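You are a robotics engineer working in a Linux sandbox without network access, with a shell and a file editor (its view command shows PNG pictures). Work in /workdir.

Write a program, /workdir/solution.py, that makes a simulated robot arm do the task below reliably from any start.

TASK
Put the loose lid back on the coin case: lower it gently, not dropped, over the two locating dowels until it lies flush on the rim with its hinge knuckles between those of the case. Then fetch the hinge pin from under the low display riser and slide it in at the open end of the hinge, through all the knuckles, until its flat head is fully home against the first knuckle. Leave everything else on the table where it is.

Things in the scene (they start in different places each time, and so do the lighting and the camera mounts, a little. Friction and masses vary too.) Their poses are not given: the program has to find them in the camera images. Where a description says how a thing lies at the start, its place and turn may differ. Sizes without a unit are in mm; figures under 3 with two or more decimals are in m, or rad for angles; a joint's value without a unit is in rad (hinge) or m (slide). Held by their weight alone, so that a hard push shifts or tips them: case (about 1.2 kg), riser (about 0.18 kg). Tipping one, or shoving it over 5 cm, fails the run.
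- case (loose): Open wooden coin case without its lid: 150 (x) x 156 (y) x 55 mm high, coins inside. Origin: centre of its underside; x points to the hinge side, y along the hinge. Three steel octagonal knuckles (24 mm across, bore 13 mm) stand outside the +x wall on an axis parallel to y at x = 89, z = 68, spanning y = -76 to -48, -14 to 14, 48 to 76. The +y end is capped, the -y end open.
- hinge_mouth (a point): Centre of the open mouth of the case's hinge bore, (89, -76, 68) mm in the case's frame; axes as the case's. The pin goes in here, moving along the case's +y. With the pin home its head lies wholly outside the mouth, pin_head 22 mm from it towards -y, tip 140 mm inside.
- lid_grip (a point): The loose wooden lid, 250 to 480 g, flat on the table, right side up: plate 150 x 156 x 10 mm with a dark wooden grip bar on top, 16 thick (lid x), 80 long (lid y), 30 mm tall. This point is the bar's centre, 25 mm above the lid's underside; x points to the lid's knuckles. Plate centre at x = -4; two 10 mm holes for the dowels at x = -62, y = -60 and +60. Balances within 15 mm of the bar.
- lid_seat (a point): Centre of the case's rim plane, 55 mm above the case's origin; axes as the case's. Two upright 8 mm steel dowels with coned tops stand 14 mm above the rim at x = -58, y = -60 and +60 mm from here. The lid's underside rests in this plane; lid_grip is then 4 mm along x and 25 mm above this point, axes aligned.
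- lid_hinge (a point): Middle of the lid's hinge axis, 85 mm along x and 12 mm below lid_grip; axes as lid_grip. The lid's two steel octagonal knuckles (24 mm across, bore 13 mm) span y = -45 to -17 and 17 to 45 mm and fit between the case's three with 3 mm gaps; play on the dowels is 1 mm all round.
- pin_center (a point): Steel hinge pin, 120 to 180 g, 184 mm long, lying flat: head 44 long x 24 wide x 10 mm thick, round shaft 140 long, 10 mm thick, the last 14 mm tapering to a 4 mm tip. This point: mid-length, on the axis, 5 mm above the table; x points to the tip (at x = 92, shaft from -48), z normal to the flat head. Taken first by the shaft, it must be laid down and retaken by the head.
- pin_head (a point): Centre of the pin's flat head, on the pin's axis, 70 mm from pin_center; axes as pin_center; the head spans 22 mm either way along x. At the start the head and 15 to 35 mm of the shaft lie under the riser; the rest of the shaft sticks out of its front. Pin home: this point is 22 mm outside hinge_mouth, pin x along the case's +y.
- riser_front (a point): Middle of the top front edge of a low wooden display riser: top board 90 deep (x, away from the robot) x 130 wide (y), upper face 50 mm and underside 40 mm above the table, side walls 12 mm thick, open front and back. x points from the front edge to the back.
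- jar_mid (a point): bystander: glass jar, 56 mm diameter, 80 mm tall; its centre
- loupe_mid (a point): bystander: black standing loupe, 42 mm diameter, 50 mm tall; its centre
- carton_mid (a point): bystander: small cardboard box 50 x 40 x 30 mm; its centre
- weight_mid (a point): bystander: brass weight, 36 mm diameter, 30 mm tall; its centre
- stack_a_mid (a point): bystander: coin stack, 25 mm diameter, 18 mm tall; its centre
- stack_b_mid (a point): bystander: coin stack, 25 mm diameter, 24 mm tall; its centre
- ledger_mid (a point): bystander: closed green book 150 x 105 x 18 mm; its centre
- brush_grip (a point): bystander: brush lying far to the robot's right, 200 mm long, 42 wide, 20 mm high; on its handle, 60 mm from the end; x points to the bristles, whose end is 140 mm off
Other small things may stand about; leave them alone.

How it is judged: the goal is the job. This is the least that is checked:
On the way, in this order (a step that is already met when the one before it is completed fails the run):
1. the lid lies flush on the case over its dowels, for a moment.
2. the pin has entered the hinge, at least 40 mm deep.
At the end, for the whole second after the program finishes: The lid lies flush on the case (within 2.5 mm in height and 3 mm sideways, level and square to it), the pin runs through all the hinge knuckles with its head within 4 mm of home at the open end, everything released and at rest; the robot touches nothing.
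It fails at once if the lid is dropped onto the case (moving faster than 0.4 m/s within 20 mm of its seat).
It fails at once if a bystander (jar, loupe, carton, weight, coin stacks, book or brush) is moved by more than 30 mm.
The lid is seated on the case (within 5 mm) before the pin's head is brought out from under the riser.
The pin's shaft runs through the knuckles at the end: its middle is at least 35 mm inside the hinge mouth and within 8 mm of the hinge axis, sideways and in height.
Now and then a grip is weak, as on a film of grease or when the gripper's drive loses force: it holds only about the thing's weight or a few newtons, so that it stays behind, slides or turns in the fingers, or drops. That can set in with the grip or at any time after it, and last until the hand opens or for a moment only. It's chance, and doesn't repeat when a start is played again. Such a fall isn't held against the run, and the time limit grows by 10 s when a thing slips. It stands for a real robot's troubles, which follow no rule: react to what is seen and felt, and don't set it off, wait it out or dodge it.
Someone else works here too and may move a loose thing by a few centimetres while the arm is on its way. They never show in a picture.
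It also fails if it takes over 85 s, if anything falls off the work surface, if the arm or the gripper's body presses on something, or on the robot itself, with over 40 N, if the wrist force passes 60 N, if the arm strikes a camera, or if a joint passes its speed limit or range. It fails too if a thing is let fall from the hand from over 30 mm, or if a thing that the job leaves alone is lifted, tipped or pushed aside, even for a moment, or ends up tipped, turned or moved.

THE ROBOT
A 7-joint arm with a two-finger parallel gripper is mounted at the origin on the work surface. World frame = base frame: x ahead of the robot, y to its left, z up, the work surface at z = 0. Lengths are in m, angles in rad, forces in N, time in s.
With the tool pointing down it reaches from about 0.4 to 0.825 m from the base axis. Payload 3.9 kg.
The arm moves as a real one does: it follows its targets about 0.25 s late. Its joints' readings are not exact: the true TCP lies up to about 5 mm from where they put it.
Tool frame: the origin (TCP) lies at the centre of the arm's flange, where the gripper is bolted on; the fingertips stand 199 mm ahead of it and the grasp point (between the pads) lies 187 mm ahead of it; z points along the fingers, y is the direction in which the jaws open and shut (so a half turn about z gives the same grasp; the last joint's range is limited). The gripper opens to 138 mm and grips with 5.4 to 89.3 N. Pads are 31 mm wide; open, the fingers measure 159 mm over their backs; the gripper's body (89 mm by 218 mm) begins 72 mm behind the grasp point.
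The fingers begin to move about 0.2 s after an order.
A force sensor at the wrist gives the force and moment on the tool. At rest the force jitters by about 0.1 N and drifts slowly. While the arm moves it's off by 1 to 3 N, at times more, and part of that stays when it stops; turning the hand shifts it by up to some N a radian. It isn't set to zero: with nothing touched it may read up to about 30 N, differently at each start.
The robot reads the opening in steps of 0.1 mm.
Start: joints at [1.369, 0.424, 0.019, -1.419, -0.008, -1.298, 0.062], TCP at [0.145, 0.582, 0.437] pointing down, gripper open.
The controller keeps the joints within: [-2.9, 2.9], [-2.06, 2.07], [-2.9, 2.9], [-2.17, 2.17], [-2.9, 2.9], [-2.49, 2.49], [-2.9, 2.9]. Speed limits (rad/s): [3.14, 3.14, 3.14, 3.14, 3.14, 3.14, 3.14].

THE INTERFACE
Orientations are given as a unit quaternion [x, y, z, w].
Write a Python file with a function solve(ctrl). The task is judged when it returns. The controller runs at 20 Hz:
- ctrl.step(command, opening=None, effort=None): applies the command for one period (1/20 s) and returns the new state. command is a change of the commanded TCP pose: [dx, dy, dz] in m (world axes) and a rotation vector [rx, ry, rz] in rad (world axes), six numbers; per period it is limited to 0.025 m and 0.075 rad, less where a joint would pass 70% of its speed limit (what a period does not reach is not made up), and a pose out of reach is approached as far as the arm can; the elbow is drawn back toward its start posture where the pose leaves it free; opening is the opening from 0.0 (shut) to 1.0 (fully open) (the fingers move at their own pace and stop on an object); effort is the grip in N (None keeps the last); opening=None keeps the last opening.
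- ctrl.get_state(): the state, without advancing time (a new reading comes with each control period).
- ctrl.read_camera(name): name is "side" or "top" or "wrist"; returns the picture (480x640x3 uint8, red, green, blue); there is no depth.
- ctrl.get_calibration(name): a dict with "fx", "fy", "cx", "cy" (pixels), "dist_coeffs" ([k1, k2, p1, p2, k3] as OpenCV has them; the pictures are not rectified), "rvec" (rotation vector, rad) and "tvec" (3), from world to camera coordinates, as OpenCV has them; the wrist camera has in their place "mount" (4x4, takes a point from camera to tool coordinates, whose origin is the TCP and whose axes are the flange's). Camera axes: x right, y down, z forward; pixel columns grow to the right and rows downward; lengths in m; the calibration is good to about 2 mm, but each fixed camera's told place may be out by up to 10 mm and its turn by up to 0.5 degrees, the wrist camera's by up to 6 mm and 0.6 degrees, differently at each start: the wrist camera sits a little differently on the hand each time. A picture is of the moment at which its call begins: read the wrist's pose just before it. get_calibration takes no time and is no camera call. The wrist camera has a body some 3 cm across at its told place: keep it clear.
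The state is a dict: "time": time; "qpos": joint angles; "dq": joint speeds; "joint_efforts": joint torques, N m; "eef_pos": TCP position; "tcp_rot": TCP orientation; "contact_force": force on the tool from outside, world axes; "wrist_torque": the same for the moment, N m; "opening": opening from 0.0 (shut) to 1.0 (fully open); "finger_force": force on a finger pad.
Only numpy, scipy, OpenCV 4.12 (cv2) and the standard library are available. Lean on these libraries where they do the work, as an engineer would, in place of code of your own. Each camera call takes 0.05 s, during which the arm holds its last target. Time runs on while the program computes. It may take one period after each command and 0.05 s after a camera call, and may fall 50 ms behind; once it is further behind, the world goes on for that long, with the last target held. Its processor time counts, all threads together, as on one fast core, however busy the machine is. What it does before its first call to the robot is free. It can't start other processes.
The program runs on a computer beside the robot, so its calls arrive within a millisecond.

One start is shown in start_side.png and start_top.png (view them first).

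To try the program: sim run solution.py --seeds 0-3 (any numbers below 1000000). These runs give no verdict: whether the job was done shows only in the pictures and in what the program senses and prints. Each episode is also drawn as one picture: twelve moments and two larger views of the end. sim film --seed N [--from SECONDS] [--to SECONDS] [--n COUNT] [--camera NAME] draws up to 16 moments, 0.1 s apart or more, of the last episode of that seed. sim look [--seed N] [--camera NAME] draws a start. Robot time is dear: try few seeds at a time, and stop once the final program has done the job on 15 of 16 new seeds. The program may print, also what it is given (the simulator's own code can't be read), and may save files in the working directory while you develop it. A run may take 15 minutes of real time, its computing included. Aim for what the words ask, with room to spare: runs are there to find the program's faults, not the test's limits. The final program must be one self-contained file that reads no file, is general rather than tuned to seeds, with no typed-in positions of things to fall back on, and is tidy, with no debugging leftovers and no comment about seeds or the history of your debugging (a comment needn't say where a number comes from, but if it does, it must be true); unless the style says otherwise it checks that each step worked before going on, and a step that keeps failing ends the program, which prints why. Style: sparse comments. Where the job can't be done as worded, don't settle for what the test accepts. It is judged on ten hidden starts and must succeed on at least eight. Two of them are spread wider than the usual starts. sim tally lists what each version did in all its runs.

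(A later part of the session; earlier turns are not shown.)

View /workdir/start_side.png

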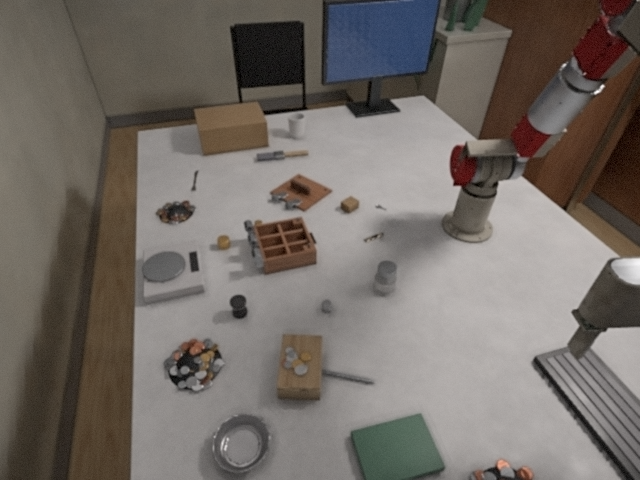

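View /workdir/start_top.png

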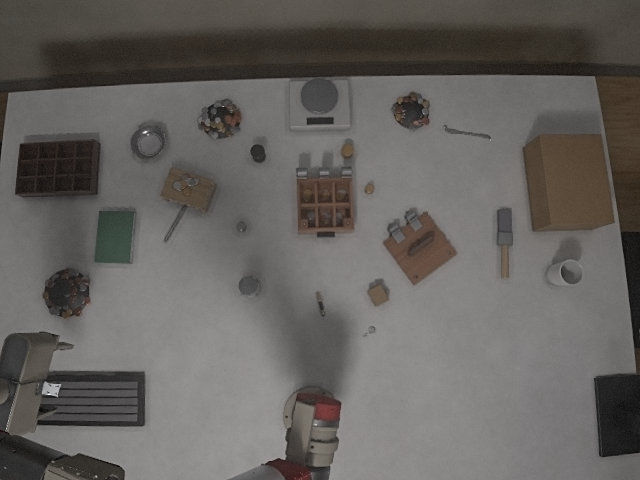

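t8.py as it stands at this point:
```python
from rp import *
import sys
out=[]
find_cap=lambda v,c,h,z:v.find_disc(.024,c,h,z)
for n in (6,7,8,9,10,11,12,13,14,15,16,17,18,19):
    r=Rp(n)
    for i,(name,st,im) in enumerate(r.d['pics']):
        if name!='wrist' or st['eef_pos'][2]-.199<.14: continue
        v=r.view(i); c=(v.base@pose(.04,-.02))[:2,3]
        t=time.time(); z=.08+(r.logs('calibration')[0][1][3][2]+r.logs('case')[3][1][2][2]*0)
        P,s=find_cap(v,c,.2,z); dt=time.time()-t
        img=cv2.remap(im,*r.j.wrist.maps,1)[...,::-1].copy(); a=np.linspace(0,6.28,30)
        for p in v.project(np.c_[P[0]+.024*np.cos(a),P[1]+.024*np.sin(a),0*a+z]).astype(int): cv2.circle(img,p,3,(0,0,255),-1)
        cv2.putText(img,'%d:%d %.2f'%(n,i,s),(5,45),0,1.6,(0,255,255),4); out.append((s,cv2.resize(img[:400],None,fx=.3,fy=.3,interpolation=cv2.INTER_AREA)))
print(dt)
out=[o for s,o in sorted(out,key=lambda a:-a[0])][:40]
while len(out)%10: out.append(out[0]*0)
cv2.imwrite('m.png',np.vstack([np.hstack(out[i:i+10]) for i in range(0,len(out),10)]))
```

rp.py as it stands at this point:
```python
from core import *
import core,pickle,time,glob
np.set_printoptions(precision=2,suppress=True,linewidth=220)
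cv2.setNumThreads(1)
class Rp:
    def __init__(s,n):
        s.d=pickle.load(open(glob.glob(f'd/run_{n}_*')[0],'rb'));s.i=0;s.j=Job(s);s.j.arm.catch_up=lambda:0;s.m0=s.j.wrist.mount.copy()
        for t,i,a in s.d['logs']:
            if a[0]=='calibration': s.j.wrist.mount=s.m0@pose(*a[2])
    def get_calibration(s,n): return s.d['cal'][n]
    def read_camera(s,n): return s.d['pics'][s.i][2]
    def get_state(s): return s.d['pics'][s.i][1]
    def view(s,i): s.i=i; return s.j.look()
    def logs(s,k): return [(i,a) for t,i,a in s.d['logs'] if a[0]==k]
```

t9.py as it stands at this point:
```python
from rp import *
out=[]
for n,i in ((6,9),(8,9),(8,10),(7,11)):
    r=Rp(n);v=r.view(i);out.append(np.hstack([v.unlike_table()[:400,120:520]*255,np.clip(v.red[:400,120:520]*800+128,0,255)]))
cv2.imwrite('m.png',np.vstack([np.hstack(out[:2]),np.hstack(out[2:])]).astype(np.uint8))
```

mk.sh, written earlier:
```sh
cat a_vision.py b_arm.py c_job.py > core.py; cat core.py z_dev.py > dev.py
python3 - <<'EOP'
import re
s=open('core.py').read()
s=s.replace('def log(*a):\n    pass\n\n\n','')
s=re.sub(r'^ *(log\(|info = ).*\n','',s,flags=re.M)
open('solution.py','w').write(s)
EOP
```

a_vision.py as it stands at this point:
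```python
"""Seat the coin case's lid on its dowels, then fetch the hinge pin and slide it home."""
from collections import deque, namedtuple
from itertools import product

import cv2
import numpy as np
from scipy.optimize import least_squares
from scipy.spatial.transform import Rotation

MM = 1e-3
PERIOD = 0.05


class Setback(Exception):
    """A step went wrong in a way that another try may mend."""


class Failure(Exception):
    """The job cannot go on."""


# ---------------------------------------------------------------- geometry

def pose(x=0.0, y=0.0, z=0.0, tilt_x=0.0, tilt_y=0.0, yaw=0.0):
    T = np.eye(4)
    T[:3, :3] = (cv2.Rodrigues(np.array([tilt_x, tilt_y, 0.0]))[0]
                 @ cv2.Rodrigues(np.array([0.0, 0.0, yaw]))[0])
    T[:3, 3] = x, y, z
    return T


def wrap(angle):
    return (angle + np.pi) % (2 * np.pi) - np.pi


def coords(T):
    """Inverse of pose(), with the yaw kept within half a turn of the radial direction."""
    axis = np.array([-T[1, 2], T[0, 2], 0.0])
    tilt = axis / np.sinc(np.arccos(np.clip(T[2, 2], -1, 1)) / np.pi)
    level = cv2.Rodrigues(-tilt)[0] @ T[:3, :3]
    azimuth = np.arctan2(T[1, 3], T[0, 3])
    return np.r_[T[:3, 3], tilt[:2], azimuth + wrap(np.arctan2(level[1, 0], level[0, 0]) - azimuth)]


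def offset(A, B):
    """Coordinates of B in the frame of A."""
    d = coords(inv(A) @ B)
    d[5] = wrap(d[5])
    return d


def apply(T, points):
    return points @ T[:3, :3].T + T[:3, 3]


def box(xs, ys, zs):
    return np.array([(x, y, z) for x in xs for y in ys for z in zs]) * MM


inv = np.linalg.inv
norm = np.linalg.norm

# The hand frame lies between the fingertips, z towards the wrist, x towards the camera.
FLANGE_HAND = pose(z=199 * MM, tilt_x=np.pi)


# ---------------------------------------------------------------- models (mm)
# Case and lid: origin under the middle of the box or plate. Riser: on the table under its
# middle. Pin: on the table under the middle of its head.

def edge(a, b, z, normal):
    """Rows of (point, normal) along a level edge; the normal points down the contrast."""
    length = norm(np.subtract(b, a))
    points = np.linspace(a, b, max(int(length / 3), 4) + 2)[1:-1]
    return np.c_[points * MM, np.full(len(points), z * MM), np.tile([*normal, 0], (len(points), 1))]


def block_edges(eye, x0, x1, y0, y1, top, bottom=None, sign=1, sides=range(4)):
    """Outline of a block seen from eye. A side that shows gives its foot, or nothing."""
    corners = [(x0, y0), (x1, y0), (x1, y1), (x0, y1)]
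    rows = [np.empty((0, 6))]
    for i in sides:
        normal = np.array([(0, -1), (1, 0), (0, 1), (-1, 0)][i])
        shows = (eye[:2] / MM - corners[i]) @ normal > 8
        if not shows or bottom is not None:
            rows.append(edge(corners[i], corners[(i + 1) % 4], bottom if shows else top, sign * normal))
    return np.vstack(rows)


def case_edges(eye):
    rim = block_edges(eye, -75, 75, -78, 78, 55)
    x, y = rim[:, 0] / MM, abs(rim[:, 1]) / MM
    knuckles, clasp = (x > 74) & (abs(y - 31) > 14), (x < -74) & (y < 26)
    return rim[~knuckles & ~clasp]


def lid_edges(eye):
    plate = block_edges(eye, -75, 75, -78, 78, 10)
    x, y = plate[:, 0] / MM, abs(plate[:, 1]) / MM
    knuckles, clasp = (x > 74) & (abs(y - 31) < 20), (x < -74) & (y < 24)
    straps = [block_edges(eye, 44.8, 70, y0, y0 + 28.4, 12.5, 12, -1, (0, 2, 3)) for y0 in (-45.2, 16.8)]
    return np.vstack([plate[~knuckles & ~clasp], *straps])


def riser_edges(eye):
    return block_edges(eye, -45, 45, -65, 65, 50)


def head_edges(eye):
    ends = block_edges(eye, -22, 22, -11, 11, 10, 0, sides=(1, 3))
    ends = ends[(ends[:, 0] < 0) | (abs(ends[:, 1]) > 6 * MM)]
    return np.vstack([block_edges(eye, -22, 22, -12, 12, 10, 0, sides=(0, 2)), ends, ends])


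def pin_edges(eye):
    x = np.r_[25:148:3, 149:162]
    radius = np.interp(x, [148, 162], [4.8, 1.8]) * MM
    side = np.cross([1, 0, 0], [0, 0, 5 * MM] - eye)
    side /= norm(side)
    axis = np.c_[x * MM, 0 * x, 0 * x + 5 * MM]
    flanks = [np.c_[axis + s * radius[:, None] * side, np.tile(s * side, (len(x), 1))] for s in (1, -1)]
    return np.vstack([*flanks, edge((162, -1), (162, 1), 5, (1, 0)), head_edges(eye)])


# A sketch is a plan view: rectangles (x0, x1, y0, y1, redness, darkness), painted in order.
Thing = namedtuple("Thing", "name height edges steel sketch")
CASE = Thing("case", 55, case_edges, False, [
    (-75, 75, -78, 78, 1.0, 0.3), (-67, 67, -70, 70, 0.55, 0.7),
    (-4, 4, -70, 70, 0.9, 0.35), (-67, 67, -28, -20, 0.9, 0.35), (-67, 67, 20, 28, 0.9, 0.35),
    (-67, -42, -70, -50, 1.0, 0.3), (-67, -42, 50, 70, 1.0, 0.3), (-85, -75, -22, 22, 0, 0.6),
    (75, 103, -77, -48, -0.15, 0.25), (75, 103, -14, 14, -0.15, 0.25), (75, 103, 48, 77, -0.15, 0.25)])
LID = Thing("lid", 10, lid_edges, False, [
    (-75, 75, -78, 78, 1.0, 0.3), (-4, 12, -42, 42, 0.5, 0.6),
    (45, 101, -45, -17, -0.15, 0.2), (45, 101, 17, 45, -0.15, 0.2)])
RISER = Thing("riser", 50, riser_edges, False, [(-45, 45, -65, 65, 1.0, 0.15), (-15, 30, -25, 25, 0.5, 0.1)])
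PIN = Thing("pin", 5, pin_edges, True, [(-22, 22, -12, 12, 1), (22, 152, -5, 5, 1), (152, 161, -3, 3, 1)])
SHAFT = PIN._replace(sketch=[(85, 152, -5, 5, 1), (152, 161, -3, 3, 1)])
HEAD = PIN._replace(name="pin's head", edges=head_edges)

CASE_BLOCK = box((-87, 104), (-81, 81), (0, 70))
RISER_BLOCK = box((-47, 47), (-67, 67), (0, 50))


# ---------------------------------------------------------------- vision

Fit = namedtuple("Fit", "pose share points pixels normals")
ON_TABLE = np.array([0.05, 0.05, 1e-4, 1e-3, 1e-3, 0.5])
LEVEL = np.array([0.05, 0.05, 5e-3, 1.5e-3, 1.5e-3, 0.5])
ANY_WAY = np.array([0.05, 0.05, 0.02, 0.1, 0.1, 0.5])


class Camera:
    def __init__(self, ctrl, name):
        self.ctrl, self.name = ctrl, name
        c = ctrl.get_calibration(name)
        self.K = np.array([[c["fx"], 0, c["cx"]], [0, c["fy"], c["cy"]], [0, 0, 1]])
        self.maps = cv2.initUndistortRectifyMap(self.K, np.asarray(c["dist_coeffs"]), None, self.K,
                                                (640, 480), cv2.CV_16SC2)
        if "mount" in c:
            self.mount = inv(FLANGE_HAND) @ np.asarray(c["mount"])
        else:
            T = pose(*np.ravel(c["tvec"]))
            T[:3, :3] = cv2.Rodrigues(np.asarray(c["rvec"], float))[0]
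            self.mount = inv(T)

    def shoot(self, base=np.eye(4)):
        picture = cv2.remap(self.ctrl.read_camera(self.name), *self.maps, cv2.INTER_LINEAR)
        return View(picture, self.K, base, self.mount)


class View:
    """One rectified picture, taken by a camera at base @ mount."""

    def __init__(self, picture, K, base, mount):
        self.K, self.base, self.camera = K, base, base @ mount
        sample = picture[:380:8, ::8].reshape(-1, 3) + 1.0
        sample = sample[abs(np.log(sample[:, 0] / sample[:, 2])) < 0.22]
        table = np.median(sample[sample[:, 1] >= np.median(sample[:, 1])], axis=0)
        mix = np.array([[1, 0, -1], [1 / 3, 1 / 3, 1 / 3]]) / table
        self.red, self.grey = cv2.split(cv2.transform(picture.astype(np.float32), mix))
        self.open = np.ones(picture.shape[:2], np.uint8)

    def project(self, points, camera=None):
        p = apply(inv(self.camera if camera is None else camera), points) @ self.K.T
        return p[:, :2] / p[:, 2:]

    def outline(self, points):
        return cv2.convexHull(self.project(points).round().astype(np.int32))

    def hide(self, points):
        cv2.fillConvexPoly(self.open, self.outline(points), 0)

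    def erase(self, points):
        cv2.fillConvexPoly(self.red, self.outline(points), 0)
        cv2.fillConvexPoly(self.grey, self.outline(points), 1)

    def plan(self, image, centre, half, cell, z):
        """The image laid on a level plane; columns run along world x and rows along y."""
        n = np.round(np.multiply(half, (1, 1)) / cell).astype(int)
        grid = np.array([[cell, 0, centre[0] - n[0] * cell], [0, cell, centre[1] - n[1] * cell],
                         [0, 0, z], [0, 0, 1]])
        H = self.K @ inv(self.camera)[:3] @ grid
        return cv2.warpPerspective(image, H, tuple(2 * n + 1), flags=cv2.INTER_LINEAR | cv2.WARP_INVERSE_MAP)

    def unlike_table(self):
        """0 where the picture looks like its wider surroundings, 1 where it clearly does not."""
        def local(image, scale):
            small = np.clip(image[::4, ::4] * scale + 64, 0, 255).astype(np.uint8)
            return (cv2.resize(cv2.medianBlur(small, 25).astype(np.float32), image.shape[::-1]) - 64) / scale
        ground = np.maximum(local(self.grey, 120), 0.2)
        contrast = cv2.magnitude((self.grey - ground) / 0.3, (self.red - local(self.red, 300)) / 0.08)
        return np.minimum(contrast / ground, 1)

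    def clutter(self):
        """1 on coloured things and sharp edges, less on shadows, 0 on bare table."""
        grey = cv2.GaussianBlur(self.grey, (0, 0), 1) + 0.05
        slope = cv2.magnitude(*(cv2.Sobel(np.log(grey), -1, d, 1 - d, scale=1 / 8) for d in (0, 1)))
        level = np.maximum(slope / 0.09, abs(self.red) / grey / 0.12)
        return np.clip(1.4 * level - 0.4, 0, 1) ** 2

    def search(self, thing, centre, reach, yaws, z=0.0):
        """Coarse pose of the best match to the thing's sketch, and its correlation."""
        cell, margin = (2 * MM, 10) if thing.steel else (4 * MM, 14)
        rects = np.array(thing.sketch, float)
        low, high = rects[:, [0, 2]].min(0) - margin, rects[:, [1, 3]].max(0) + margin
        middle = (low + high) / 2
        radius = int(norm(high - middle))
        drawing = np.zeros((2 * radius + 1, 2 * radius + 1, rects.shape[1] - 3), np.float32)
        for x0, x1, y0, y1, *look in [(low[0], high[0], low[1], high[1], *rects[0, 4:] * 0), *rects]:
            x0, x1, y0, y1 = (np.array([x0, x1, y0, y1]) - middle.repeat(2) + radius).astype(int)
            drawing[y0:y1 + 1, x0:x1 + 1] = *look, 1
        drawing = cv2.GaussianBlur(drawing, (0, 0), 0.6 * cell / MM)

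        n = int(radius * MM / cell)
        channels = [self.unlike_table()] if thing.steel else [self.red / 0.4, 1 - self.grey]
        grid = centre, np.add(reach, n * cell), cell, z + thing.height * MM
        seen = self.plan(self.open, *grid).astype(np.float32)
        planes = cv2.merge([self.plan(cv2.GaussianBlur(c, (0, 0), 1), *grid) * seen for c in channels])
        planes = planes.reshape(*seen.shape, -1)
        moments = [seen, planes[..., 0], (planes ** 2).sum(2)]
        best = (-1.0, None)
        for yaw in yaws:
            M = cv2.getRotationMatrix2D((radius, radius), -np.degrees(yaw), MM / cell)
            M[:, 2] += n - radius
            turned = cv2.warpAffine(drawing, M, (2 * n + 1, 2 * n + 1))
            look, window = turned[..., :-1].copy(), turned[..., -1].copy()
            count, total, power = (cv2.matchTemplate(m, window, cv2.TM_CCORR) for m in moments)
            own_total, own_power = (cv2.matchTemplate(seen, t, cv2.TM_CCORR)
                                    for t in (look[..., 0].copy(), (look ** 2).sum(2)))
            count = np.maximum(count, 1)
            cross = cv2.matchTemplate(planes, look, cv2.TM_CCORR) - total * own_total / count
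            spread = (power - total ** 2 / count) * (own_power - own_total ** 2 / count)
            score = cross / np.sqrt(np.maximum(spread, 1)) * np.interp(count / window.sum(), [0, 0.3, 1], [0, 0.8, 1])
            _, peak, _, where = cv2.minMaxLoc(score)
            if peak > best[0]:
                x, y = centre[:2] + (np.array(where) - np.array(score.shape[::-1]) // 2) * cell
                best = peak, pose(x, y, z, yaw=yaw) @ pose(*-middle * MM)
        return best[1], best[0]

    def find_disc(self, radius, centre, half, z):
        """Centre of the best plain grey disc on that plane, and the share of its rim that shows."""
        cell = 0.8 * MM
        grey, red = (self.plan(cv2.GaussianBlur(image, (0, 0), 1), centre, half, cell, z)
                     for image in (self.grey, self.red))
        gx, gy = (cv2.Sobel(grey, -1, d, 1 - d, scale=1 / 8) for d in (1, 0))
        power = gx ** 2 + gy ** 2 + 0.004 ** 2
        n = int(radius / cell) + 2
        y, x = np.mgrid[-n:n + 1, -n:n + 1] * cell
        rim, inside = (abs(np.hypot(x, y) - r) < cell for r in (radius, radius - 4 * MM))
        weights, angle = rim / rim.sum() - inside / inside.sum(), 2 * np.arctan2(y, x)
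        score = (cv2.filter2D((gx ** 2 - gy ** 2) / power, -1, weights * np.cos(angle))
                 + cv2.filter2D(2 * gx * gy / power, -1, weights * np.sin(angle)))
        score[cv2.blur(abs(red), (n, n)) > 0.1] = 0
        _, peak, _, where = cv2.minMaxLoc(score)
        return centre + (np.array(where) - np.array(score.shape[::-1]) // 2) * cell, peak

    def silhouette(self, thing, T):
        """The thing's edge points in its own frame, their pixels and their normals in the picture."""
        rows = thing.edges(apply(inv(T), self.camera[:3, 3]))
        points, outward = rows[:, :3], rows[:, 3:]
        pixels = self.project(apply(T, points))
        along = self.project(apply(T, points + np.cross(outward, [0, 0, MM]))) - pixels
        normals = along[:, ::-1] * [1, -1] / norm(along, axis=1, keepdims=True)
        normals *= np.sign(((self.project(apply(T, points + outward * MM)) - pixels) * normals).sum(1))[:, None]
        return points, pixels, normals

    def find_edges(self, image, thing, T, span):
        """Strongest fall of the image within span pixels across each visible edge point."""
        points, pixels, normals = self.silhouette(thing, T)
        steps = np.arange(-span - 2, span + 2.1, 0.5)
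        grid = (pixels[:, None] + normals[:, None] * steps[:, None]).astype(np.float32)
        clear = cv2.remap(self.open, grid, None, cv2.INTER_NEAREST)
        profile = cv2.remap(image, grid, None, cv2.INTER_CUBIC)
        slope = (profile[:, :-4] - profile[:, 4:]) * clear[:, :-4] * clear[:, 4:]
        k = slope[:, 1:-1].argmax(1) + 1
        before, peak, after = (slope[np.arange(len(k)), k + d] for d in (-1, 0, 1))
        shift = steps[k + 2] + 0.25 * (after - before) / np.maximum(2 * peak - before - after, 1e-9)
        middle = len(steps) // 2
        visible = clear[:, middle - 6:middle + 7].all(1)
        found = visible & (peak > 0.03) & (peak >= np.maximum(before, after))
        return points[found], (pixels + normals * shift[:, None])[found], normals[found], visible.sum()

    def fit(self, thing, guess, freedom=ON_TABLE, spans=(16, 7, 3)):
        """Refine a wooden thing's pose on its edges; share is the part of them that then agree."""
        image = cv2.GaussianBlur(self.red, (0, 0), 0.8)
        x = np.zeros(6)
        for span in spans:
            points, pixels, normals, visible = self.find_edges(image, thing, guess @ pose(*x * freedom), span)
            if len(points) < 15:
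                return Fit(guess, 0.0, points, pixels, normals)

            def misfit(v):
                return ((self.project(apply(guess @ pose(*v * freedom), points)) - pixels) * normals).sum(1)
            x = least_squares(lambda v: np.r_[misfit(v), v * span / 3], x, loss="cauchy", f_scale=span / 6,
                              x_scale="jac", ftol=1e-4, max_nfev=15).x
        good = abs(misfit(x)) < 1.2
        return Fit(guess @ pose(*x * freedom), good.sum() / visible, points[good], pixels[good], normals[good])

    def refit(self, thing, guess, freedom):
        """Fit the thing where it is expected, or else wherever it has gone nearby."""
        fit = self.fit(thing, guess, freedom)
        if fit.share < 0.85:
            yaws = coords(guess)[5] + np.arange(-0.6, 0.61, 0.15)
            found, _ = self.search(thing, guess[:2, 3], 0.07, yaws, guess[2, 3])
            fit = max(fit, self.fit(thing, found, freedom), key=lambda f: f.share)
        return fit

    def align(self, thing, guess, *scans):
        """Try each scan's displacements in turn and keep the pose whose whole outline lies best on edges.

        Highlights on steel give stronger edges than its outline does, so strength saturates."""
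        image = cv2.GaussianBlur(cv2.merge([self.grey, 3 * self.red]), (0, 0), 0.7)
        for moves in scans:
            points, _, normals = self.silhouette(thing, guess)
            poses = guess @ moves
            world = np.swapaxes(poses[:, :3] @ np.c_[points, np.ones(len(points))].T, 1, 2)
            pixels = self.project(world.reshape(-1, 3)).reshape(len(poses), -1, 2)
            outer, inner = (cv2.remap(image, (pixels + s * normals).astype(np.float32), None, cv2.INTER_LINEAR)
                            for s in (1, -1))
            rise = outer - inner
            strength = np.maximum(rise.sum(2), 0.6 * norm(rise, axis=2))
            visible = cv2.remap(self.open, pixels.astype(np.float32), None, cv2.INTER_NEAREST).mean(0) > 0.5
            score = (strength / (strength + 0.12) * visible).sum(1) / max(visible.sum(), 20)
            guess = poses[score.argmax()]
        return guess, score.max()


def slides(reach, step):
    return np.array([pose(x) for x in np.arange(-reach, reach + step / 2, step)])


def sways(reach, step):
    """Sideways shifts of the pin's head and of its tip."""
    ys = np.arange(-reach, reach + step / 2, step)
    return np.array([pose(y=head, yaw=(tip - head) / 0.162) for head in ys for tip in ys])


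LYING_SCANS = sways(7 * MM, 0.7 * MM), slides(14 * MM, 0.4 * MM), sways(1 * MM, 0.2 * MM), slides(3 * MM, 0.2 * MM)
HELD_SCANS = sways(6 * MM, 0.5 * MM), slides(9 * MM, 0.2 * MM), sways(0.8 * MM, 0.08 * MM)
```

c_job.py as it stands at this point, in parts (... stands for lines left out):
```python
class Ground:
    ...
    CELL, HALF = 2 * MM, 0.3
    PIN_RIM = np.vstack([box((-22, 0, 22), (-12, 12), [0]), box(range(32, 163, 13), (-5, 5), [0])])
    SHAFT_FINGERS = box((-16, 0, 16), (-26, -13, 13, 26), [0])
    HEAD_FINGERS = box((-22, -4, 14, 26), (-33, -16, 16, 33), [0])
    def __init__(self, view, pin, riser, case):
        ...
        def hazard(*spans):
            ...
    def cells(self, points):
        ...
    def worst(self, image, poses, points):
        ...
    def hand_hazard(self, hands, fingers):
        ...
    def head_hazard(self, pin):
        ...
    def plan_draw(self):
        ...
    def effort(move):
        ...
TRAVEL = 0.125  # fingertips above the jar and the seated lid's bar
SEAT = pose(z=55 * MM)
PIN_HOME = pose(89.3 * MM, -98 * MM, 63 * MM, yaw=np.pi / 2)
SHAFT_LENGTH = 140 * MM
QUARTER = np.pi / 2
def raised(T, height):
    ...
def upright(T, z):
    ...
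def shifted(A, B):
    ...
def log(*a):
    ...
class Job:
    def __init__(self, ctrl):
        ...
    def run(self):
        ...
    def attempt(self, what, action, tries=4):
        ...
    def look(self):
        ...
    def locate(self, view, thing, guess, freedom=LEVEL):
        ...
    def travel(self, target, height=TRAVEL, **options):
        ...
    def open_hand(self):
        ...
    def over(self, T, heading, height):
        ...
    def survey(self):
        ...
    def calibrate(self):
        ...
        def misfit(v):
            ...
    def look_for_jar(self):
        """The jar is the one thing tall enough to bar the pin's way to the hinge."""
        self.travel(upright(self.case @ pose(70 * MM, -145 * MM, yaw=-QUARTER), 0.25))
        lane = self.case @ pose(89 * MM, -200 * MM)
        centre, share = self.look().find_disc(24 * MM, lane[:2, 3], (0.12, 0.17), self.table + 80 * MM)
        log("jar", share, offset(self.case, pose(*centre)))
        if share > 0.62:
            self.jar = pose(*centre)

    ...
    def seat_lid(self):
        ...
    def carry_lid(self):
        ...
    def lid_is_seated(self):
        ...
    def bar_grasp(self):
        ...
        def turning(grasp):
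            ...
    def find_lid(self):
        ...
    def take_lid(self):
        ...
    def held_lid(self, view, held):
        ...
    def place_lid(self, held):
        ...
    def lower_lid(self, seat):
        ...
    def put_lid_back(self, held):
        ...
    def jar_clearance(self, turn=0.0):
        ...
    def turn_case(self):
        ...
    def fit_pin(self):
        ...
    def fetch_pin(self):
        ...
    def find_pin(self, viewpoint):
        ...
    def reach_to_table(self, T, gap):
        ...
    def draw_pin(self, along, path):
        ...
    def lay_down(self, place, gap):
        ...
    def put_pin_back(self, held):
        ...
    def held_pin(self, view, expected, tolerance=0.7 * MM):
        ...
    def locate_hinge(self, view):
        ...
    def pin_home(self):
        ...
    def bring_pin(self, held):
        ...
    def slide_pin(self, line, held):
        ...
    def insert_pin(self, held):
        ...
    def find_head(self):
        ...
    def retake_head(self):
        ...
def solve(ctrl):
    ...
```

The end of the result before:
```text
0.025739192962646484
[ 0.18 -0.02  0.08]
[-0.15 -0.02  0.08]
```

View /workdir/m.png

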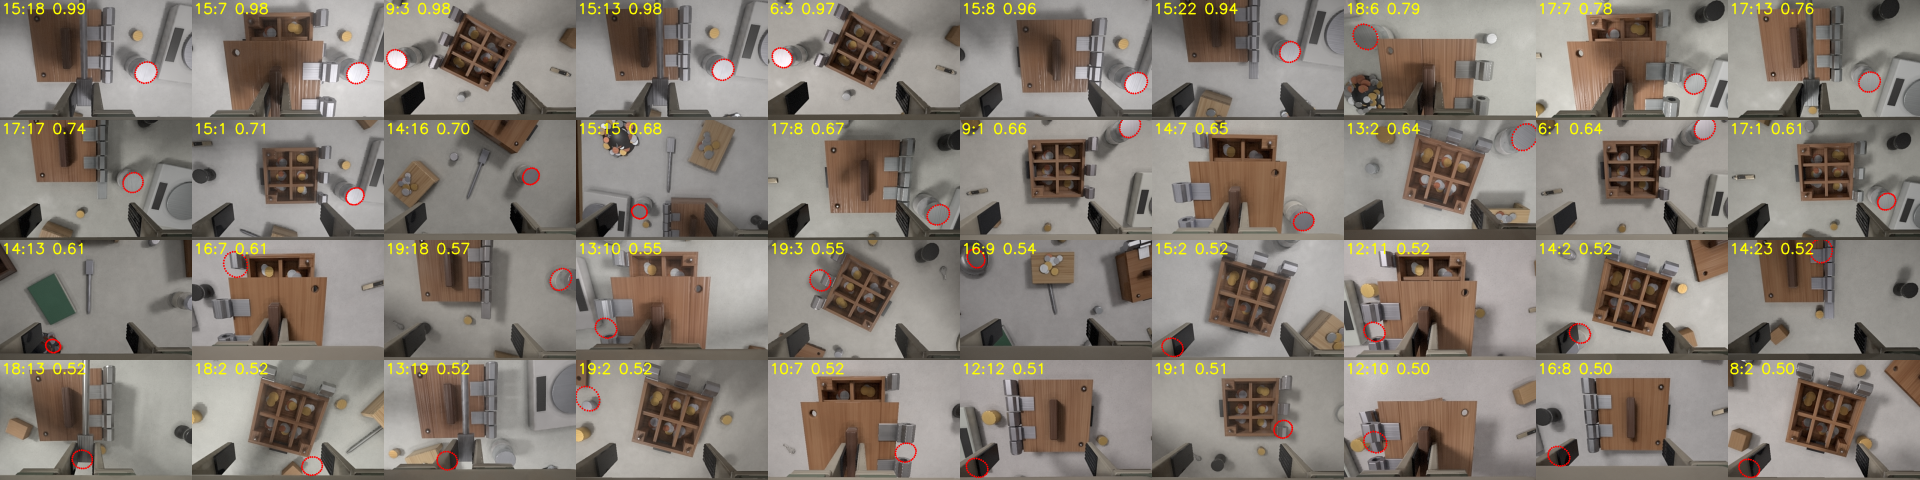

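```bash
cd /workdir && python3 - <<'EOF'
s=open('a_vision.py').read()
i=s.index('        rim, inside = (abs(np.hypot');j=s.index('        _, peak, _, where = cv2.minMaxLoc(score)\n        return centre')
s=s[:i]+'''
        def roundness(r):
            ring, angle = abs(np.hypot(x, y) - r) < cell, 2 * np.arctan2(y, x)
            return (cv2.filter2D((gx ** 2 - gy ** 2) / power, -1, ring * np.cos(angle))
                    + cv2.filter2D(2 * gx * gy / power, -1, ring * np.sin(angle))) / ring.sum()
        score = roundness(radius) * (roundness(radius - 4 * MM) < 0.4) * (cv2.blur(abs(red), (n, n)) < 0.1)
'''+s[j:]
open('a_vision.py','w').write(s)
s=open('c_job.py').read()
s=s.replace('pose(70 * MM, -145 * MM, yaw=-QUARTER), 0.25)','pose(70 * MM, -170 * MM, yaw=-QUARTER), 0.22)').replace('share > 0.62','share > 0.67')
open('c_job.py','w').write(s)
EOF
sh mk.sh; python3 t8.py;  sim run dev.py --seeds 58,41,64 2>&1 | grep -v "lid moved"; sim tally | tail -2
```

View /workdir/m.png

```text
0.06128096580505371
seed 58: ran (60.48 s, 1.02 s of it while the program computed)
  peaks (forces smoothed over 0.04 s; joint_speed as a share of its limit): {'wrist_N': 12.86, 'joint_speed': 0.55}; upsets: ['lid was moved 17 mm at 10.3 s']
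  printed:
    0.0 #0 lid 1 [471.6 405.7 -0.0 0.0 0.0 1413.1]
    0.0 #0 case 1 [622.3 -46.2 0.0 -0.0 -0.0 -107.5]
    0.0 #0 riser 1 [525.2 -223.0 0.0 -0.0 -0.0 171.3]
    3.3 #1 case 1 [620.4 -37.0 0.7 0.1 -0.0 -104.5]
    5.2 #2 case 1 [623.9 -37.1 0.8 0.0 0.2 -104.8]
    7.1 #3 case 1 [624.4 -40.2 0.6 0.0 0.1 -104.5]
    7.1 #3 calibration 0.2029 [1.4 2.9 1.0 3.4 0.9 2.4] [-2.5 0.8 0.4 -0.1 -0.0 -2.2]
    8.6 #4 jar 0.578 [119.7 -134.0 -0.4 0.1 0.0 106.7]
    11.2 #5 lid 1 [460.1 402.9 -0.1 2.0 0.2 1413.3] [-208.1 422.3 -55.4 2.0 0.4 1520.0]
    12.4 #6 lid 0.9915 [460.2 402.9 -0.2 0.0 0.1 1414.0]
    15.0 #7 held lid 0.9762 [0.4 0.1 -0.2 -2.0 8.9 0.2] [0.8 0.3 -18.3 0.2 -0.5 1572.5]
    17.3 #8 held lid 0.7222 [-0.1 -0.1 0.1 -0.7 0.8 -0.5] [0.9 0.2 -18.2 0.2 -0.5 1572.0]
    17.3 #8 case 1 [622.0 -39.3 0.4 -0.1 -0.0 -106.1]
    19.2 #8 settled [-0.6 -0.2 41.1 0.1 0.0 1.1]
    22.2 #8 contact -0.0005473 [0.1 -1.3 -0.5 1.7 -0.4 0.4]
    23.9 #9 lid 1 [620.5 -39.1 54.8 0.5 0.6 -105.2] [-1.6 0.0 -0.6 0.5 0.7 0.8]
    26.2 #10 riser 1 [523.6 -217.5 -0.7 0.0 0.0 168.6]
    26.2 #10 pin 0.7783 0.5537 [523.4 -213.7 0.4 -0.0 0.0 -2797.7] [2.1 -9.5 0.4 -0.0 -0.0 172.6]
    26.2 #10 draw 0.095 0.8118 0.11 0.015 0.3 0.4 0.03335
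    27.8 #11 riser 1 [523.4 -217.8 -1.2 0.0 -0.0 166.1]
    27.8 #11 pin 0.8365 0.5873 [528.0 -210.8 0.4 -0.0 0.0 -2781.6] [-5.3 -1.2 0.0 -0.0 0.0 16.0]
    31.0 #11 table 0.0004672 0.0004036 [-0.0 0.3 0.0 0.2 0.3 0.3]
    38.4 #12 pin 0.8527 0.481 [424.8 -266.2 0.4 -0.0 0.0 -2486.6] [0.9 1.0 0.0 -0.0 0.0 11.1]
    41.8 #12 table 0.0004432 0.0004036 [0.0 -0.3 0.0 -0.6 -0.2 0.6]
    43.7 #13 held pin 0.6204 [4.2 0.2 0.0 -2.0 2.0 -19.1] [-2.1] False
    48.0 #14 held pin 0.6612 [4.4 0.6 0.0 -2.0 2.0 -19.8] [0.3] False
    48.0 #14 lid 0.9936 [619.7 -39.6 54.8 0.6 0.2 -106.3]
    50.6 #15 held pin 0.6519 [4.4 0.4 0.0 -2.0 2.0 -18.8] [-0.0] False
    52.9 #16 held pin 0.6608 [4.4 0.4 0.0 -2.0 2.0 -18.8] [-0.0] False
    57.2 #17 lid 1 [619.5 -39.8 54.8 0.6 0.1 -104.8]
    57.2 #17 from home -0.0001345 4.954e-05
    59.1 #18 lid 1 [619.7 -38.8 54.8 0.7 -0.0 -100.1]
    59.1 #18 head 0.5354 [-0.5 -1.0 0.0 -0.0 0.0 -0.0]
    59.1 #18 trim [0.0 0.0 0.0 0.0 0.0 0.0]
    Done: the lid is seated and the pin's head is 0.5 mm from home.
    d/run_20_904.pkl end 59.0583
seed 41: ran (75.47 s, 1.22 s of it while the program computed)
  peaks (forces smoothed over 0.04 s; joint_speed as a share of its limit): {'wrist_N': 10.52, 'joint_speed': 0.57}; upsets: ['lid was moved 15 mm at 2.2 s']
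  printed:
    0.0 #0 lid 1 [509.1 284.8 0.0 0.0 0.0 2150.9]
    0.0 #0 case 1 [426.8 48.3 0.0 0.0 -0.0 125.5]
    0.0 #0 riser 1 [504.6 -173.7 0.0 0.0 0.0 410.9]
    3.0 #1 case 1 [437.8 49.6 4.9 0.0 -0.1 135.0]
    4.9 #2 case 1 [438.2 48.4 4.7 -0.2 0.6 135.0]
    6.8 #3 case 1 [436.3 47.7 4.4 -0.1 0.3 135.6]
    6.8 #3 calibration 0.1948 [-0.6 2.5 2.7 7.2 -1.4 -1.2] [0.7 1.1 2.2 -1.0 0.0 0.5]
    8.3 #4 jar 0.3865 [88.5 -61.9 -2.3 1.0 -0.0 -136.1]
    10.7 #5 lid 1 [519.1 270.7 2.0 -1.3 -1.8 2156.6] [111.6 208.6 -55.0 -0.6 -1.7 2020.5]
    11.9 #6 lid 1 [519.3 270.7 2.1 -0.1 -0.1 2156.5]
    15.5 s, seating the lid: the grip has gone weak
    17.0 #7 lid 1 [517.2 269.4 2.1 2.3 -0.8 2155.9] [109.5 207.6 -54.9 3.2 -1.1 2019.8]
    18.2 #8 lid 1 [517.3 269.3 2.2 -0.1 -0.1 2155.7]
    20.9 #9 held lid 0.96 [1.1 0.0 0.1 3.6 14.2 0.3] [-0.3 0.7 -18.5 -12.7 0.8 1570.8]
    23.3 #10 held lid 0.728 [-0.2 -0.2 -0.1 -4.1 -3.0 1.1] [-0.1 0.6 -18.5 -12.7 0.5 1571.9]
    23.3 #10 case 1 [436.8 48.7 2.2 -1.0 -0.1 136.9]
    25.0 #10 settled [-0.4 0.5 43.4 0.2 0.6 -1.9]
    27.9 #10 contact 0.0006477 [-0.2 -1.3 0.7 1.3 0.0 -0.2]
    29.5 #11 lid 1 [434.8 49.1 56.6 1.7 4.4 136.1] [-2.0 0.6 -0.6 3.2 4.1 -0.8]
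    31.8 #12 riser 1 [518.3 -173.9 -0.3 -0.0 -0.0 411.8]
    31.8 #12 pin 0.792 0.496 [509.3 -161.1 2.2 -0.0 0.0 -2541.4] [-7.3 -9.7 2.2 0.0 0.0 189.3]
    31.8 #12 draw 0.11 0.8157 0.13 0 2.22e-16 1 0.0002648
    33.4 #13 riser 1 [518.3 -174.2 -0.0 -0.0 -0.0 410.4]
    33.4 #13 pin 0.8509 0.4931 [510.2 -160.8 2.2 -0.0 0.0 -2541.4] [-1.0 0.3 0.0 -0.0 0.0 0.0]
    36.8 #13 table 0.0004238 0.002248 [0.0 0.3 0.0 0.1 -0.0 0.0]
    44.6 #14 pin 0.864 0.5393 [402.6 -233.6 2.2 -0.0 0.0 -2566.1] [-1.0 -0.4 0.0 -0.0 0.0 -24.7]
    47.9 #14 table 0.0004253 0.002248 [0.0 -0.3 0.0 -0.3 -0.1 -0.0]
    50.4 s, fitting the pin: the grip has gone weak
    52.0 #15 pin 0.8705 0.5222 [401.9 -231.6 2.2 -0.0 0.0 -2564.5] [0.6 -3.3 0.0 -0.0 0.0 2.5]
    55.3 #15 table 0.0004054 0.002248 [-0.0 -0.3 0.0 -0.1 -0.1 -0.0]
    57.3 #16 held pin 0.4986 [2.1 0.8 0.0 -0.8 -0.3 10.7] [2.0] False
    61.7 #17 held pin 0.6854 [2.1 0.8 0.0 -0.8 -0.3 12.3] [0.3] False
    61.7 #17 lid 0.9935 [434.0 49.1 56.6 2.7 -2.5 135.9]
    65.6 #18 held pin 0.5445 [2.1 1.1 0.0 -0.8 -0.3 10.4] [0.0] False
    67.9 #19 held pin 0.5594 [2.1 1.1 0.0 -0.8 -0.3 9.4] [-0.1] False
    72.2 #20 lid 1 [434.4 49.1 56.7 2.6 -2.7 138.8]
    72.2 #20 from home -0.001204 0.001244
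    74.1 #21 lid 1 [434.0 49.9 56.7 2.8 -2.6 145.6]
    74.1 #21 head 0.5696 [-1.5 -0.0 0.0 -0.0 0.0 0.0]
    74.1 #21 trim [0.0 0.0 0.0 0.0 0.0 0.0]
    Done: the lid is seated and the pin's head is 1.5 mm from home.
    d/run_22_904.pkl end 74.0583
seed 64: ran (67.09 s, 1.09 s of it while the program computed)
  peaks (forces smoothed over 0.04 s; joint_speed as a share of its limit): {'wrist_N': 15.13, 'joint_speed': 0.51}; upsets: ['lid was moved 25 mm at 9.6 s']
  printed:
    0.0 #0 lid 1 [581.3 408.6 0.0 0.1 -0.1 -1548.3]
    0.0 #0 case 1 [591.1 98.2 0.0 -0.0 0.0 -69.0]
    0.0 #0 riser 1 [669.0 -266.3 0.0 0.0 0.0 184.0]
    3.1 #1 case 1 [579.6 95.4 -3.2 0.1 -0.0 -62.3]
    5.0 #2 case 1 [581.4 98.8 -3.6 0.4 0.4 -61.7]
    6.9 #3 case 1 [584.8 98.5 -3.4 0.1 0.1 -60.8]
    6.9 #3 calibration 0.2165 [1.1 1.8 -2.0 6.7 4.6 3.5] [-1.9 -2.3 -1.4 1.2 -1.1 -3.4]
    8.4 #4 jar 0.6641 [140.4 -126.9 1.4 -1.2 1.1 64.2]
    10.6 #5 lid 1 [595.9 401.1 -1.8 1.9 0.6 -1534.4] [-6.4 305.0 -55.8 0.6 1.8 -1470.1]
    11.8 #6 lid 1 [596.0 401.0 -1.8 0.1 0.0 -1536.0]
    14.5 #7 held lid 0.863 [-2.7 -1.3 -0.4 -4.1 4.1 6.6] [2.1 0.0 -19.0 2.2 -2.8 -1567.5]
    16.6 #8 held lid 0.7192 [-0.1 0.1 0.6 -5.1 -3.3 0.8] [2.3 0.1 -18.6 2.0 -2.5 -1567.4]
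    16.6 #8 case 1 [582.4 95.8 -1.4 1.2 -1.1 -65.5]
    18.7 #8 settled [0.3 -0.5 38.4 -0.9 -0.4 -0.4]
    21.5 #8 contact -0.0004864 [-0.2 1.1 -0.5 -1.8 -0.1 -1.4]
    23.2 #9 lid 1 [581.0 95.9 53.3 2.7 -4.7 -67.3] [-1.4 0.1 -0.3 1.8 -3.5 -1.8]
    25.1 #10 riser 1 [664.8 -268.4 -4.1 -0.0 -0.0 185.0]
    25.1 #10 pin 0.7725 0.5668 [660.0 -266.1 -1.4 -0.0 0.0 -2981.1] [10.8 -1.9 -1.4 0.0 0.0 -23.5]
    25.1 #10 draw 0.08 0.5949 0.1 0.015 2.22e-16 1 0.01987
    26.6 #11 riser 1 [664.5 -268.9 -4.2 0.0 0.0 182.9]
    26.6 #11 pin 0.7541 0.5353 [659.7 -267.0 -1.4 -0.0 0.0 -2990.9] [0.4 0.9 0.0 -0.0 0.0 -9.9]
    29.7 #11 table 0.0007261 -0.00139 [-0.0 0.2 0.0 -0.1 -0.2 0.0]
    37.0 #12 pin 0.797 0.3791 [561.7 -294.7 -1.4 -0.0 0.0 -2995.3] [1.6 -2.4 0.0 -0.0 0.0 -14.2]
    40.4 #12 table 0.0006895 -0.00139 [0.1 -0.2 0.0 0.0 -0.3 0.1]
    42.8 s, fitting the pin: the grip has gone weak
    44.5 #13 pin 0.8053 0.4171 [561.7 -294.4 -1.4 -0.0 0.0 -2982.4] [0.3 -1.0 0.0 -0.0 0.0 11.7]
    47.8 #13 table 0.0007296 -0.00139 [-0.0 -0.3 0.0 0.2 0.2 0.2]
    49.8 #14 held pin 0.5648 [2.9 -0.1 -0.7 0.8 1.4 1.5] [0.1] False
    54.5 #15 held pin 0.6975 [2.9 0.2 -0.7 0.8 1.4 -0.1] [0.1] False
    54.5 #15 lid 0.9936 [580.6 95.4 53.3 2.9 -4.7 -68.5]
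    57.0 #16 held pin 0.6466 [2.9 0.0 -0.7 0.8 1.4 1.9] [0.1] False
    59.6 #17 held pin 0.5465 [2.9 0.0 -0.7 0.8 1.4 1.9] [0.0] False
    63.8 #18 lid 1 [580.9 95.2 53.3 2.9 -4.7 -69.8]
    63.8 #18 from home 0.000868 -0.0003304
    65.7 #19 lid 1 [580.4 96.1 53.3 3.0 -4.6 -66.1]
    65.7 #19 head 0.3974 [0.0 1.0 0.0 -0.0 0.0 0.0]
    65.7 #19 trim [0.0 0.0 0.0 0.0 0.0 0.0]
    Done: the lid is seated and the pin's head is 0.0 mm from home.
    d/run_21_904.pkl end 65.675
seed 41 drawn, picture: /workdir/pics/film_23_41.png
seed 58 drawn, picture: /workdir/pics/film_23_58.png
seed 64 drawn, picture: /workdir/pics/film_23_64.png
3 run
version 13, dev.py: 3 runs, on seeds 41,58,64; peak wrist force 15 N, highest fall 2 mm, largest shift of a thing to be left alone 37 mm
The program as it stands hasn't run.
```

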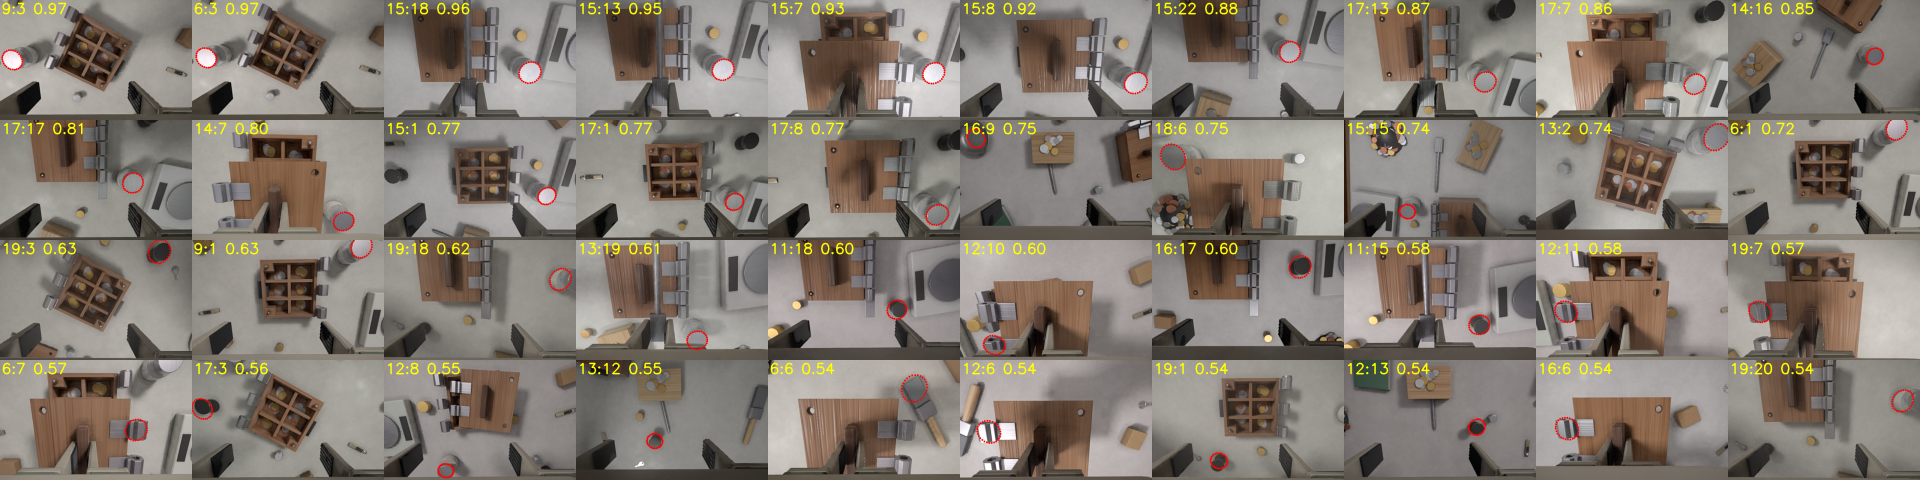

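```bash
cd /workdir && cat > t9.py <<'EOF'
from rp import *
out=[]
for n in (20,21,22):
    r=Rp(n); v=r.view(4); a=r.logs('jar')[0][1]
    case=pose(*r.logs('case')[-1][1][2]); z=case[2,3]+.08
    c=(case@pose(*a[2][:2]))[:2,3]
    img=cv2.remap(r.d['pics'][4][2],*r.j.wrist.maps,1)[...,::-1].copy()
    p=v.plan(img,c,.048,.0002,z); p=cv2.convertScaleAbs(p,alpha=2,beta=-120)
    for t in np.linspace(0,6.28,24): cv2.circle(p,(int(240+120*np.cos(t)),int(240+120*np.sin(t))),1,(0,0,255),-1)
    out.append(np.vstack([img[:400,80:561],p]))
    print(n,[(R,round(v.find_disc(R*MM,c,.06,z)[1],2)) for R in (22,22.5,23,23.5,24,24.5,25,26)])
cv2.imwrite('m.png',np.hstack(out))
EOF
python3 t9.py
```

View /workdir/m.png

```text
20 [(22, 0.56), (22.5, 0.57), (23, 0.57), (23.5, 0.59), (24, 0.58), (24.5, 0.6), (25, 0.6), (26, 0.58)]
21 [(22, 0.52), (22.5, 0.57), (23, 0.64), (23.5, 0.67), (24, 0.66), (24.5, 0.68), (25, 0.65), (26, 0.65)]
22 [(22, 0.42), (22.5, 0.42), (23, 0.39), (23.5, 0.38), (24, 0.38), (24.5, 0.42), (25, 0.44), (26, 0.43)]
```

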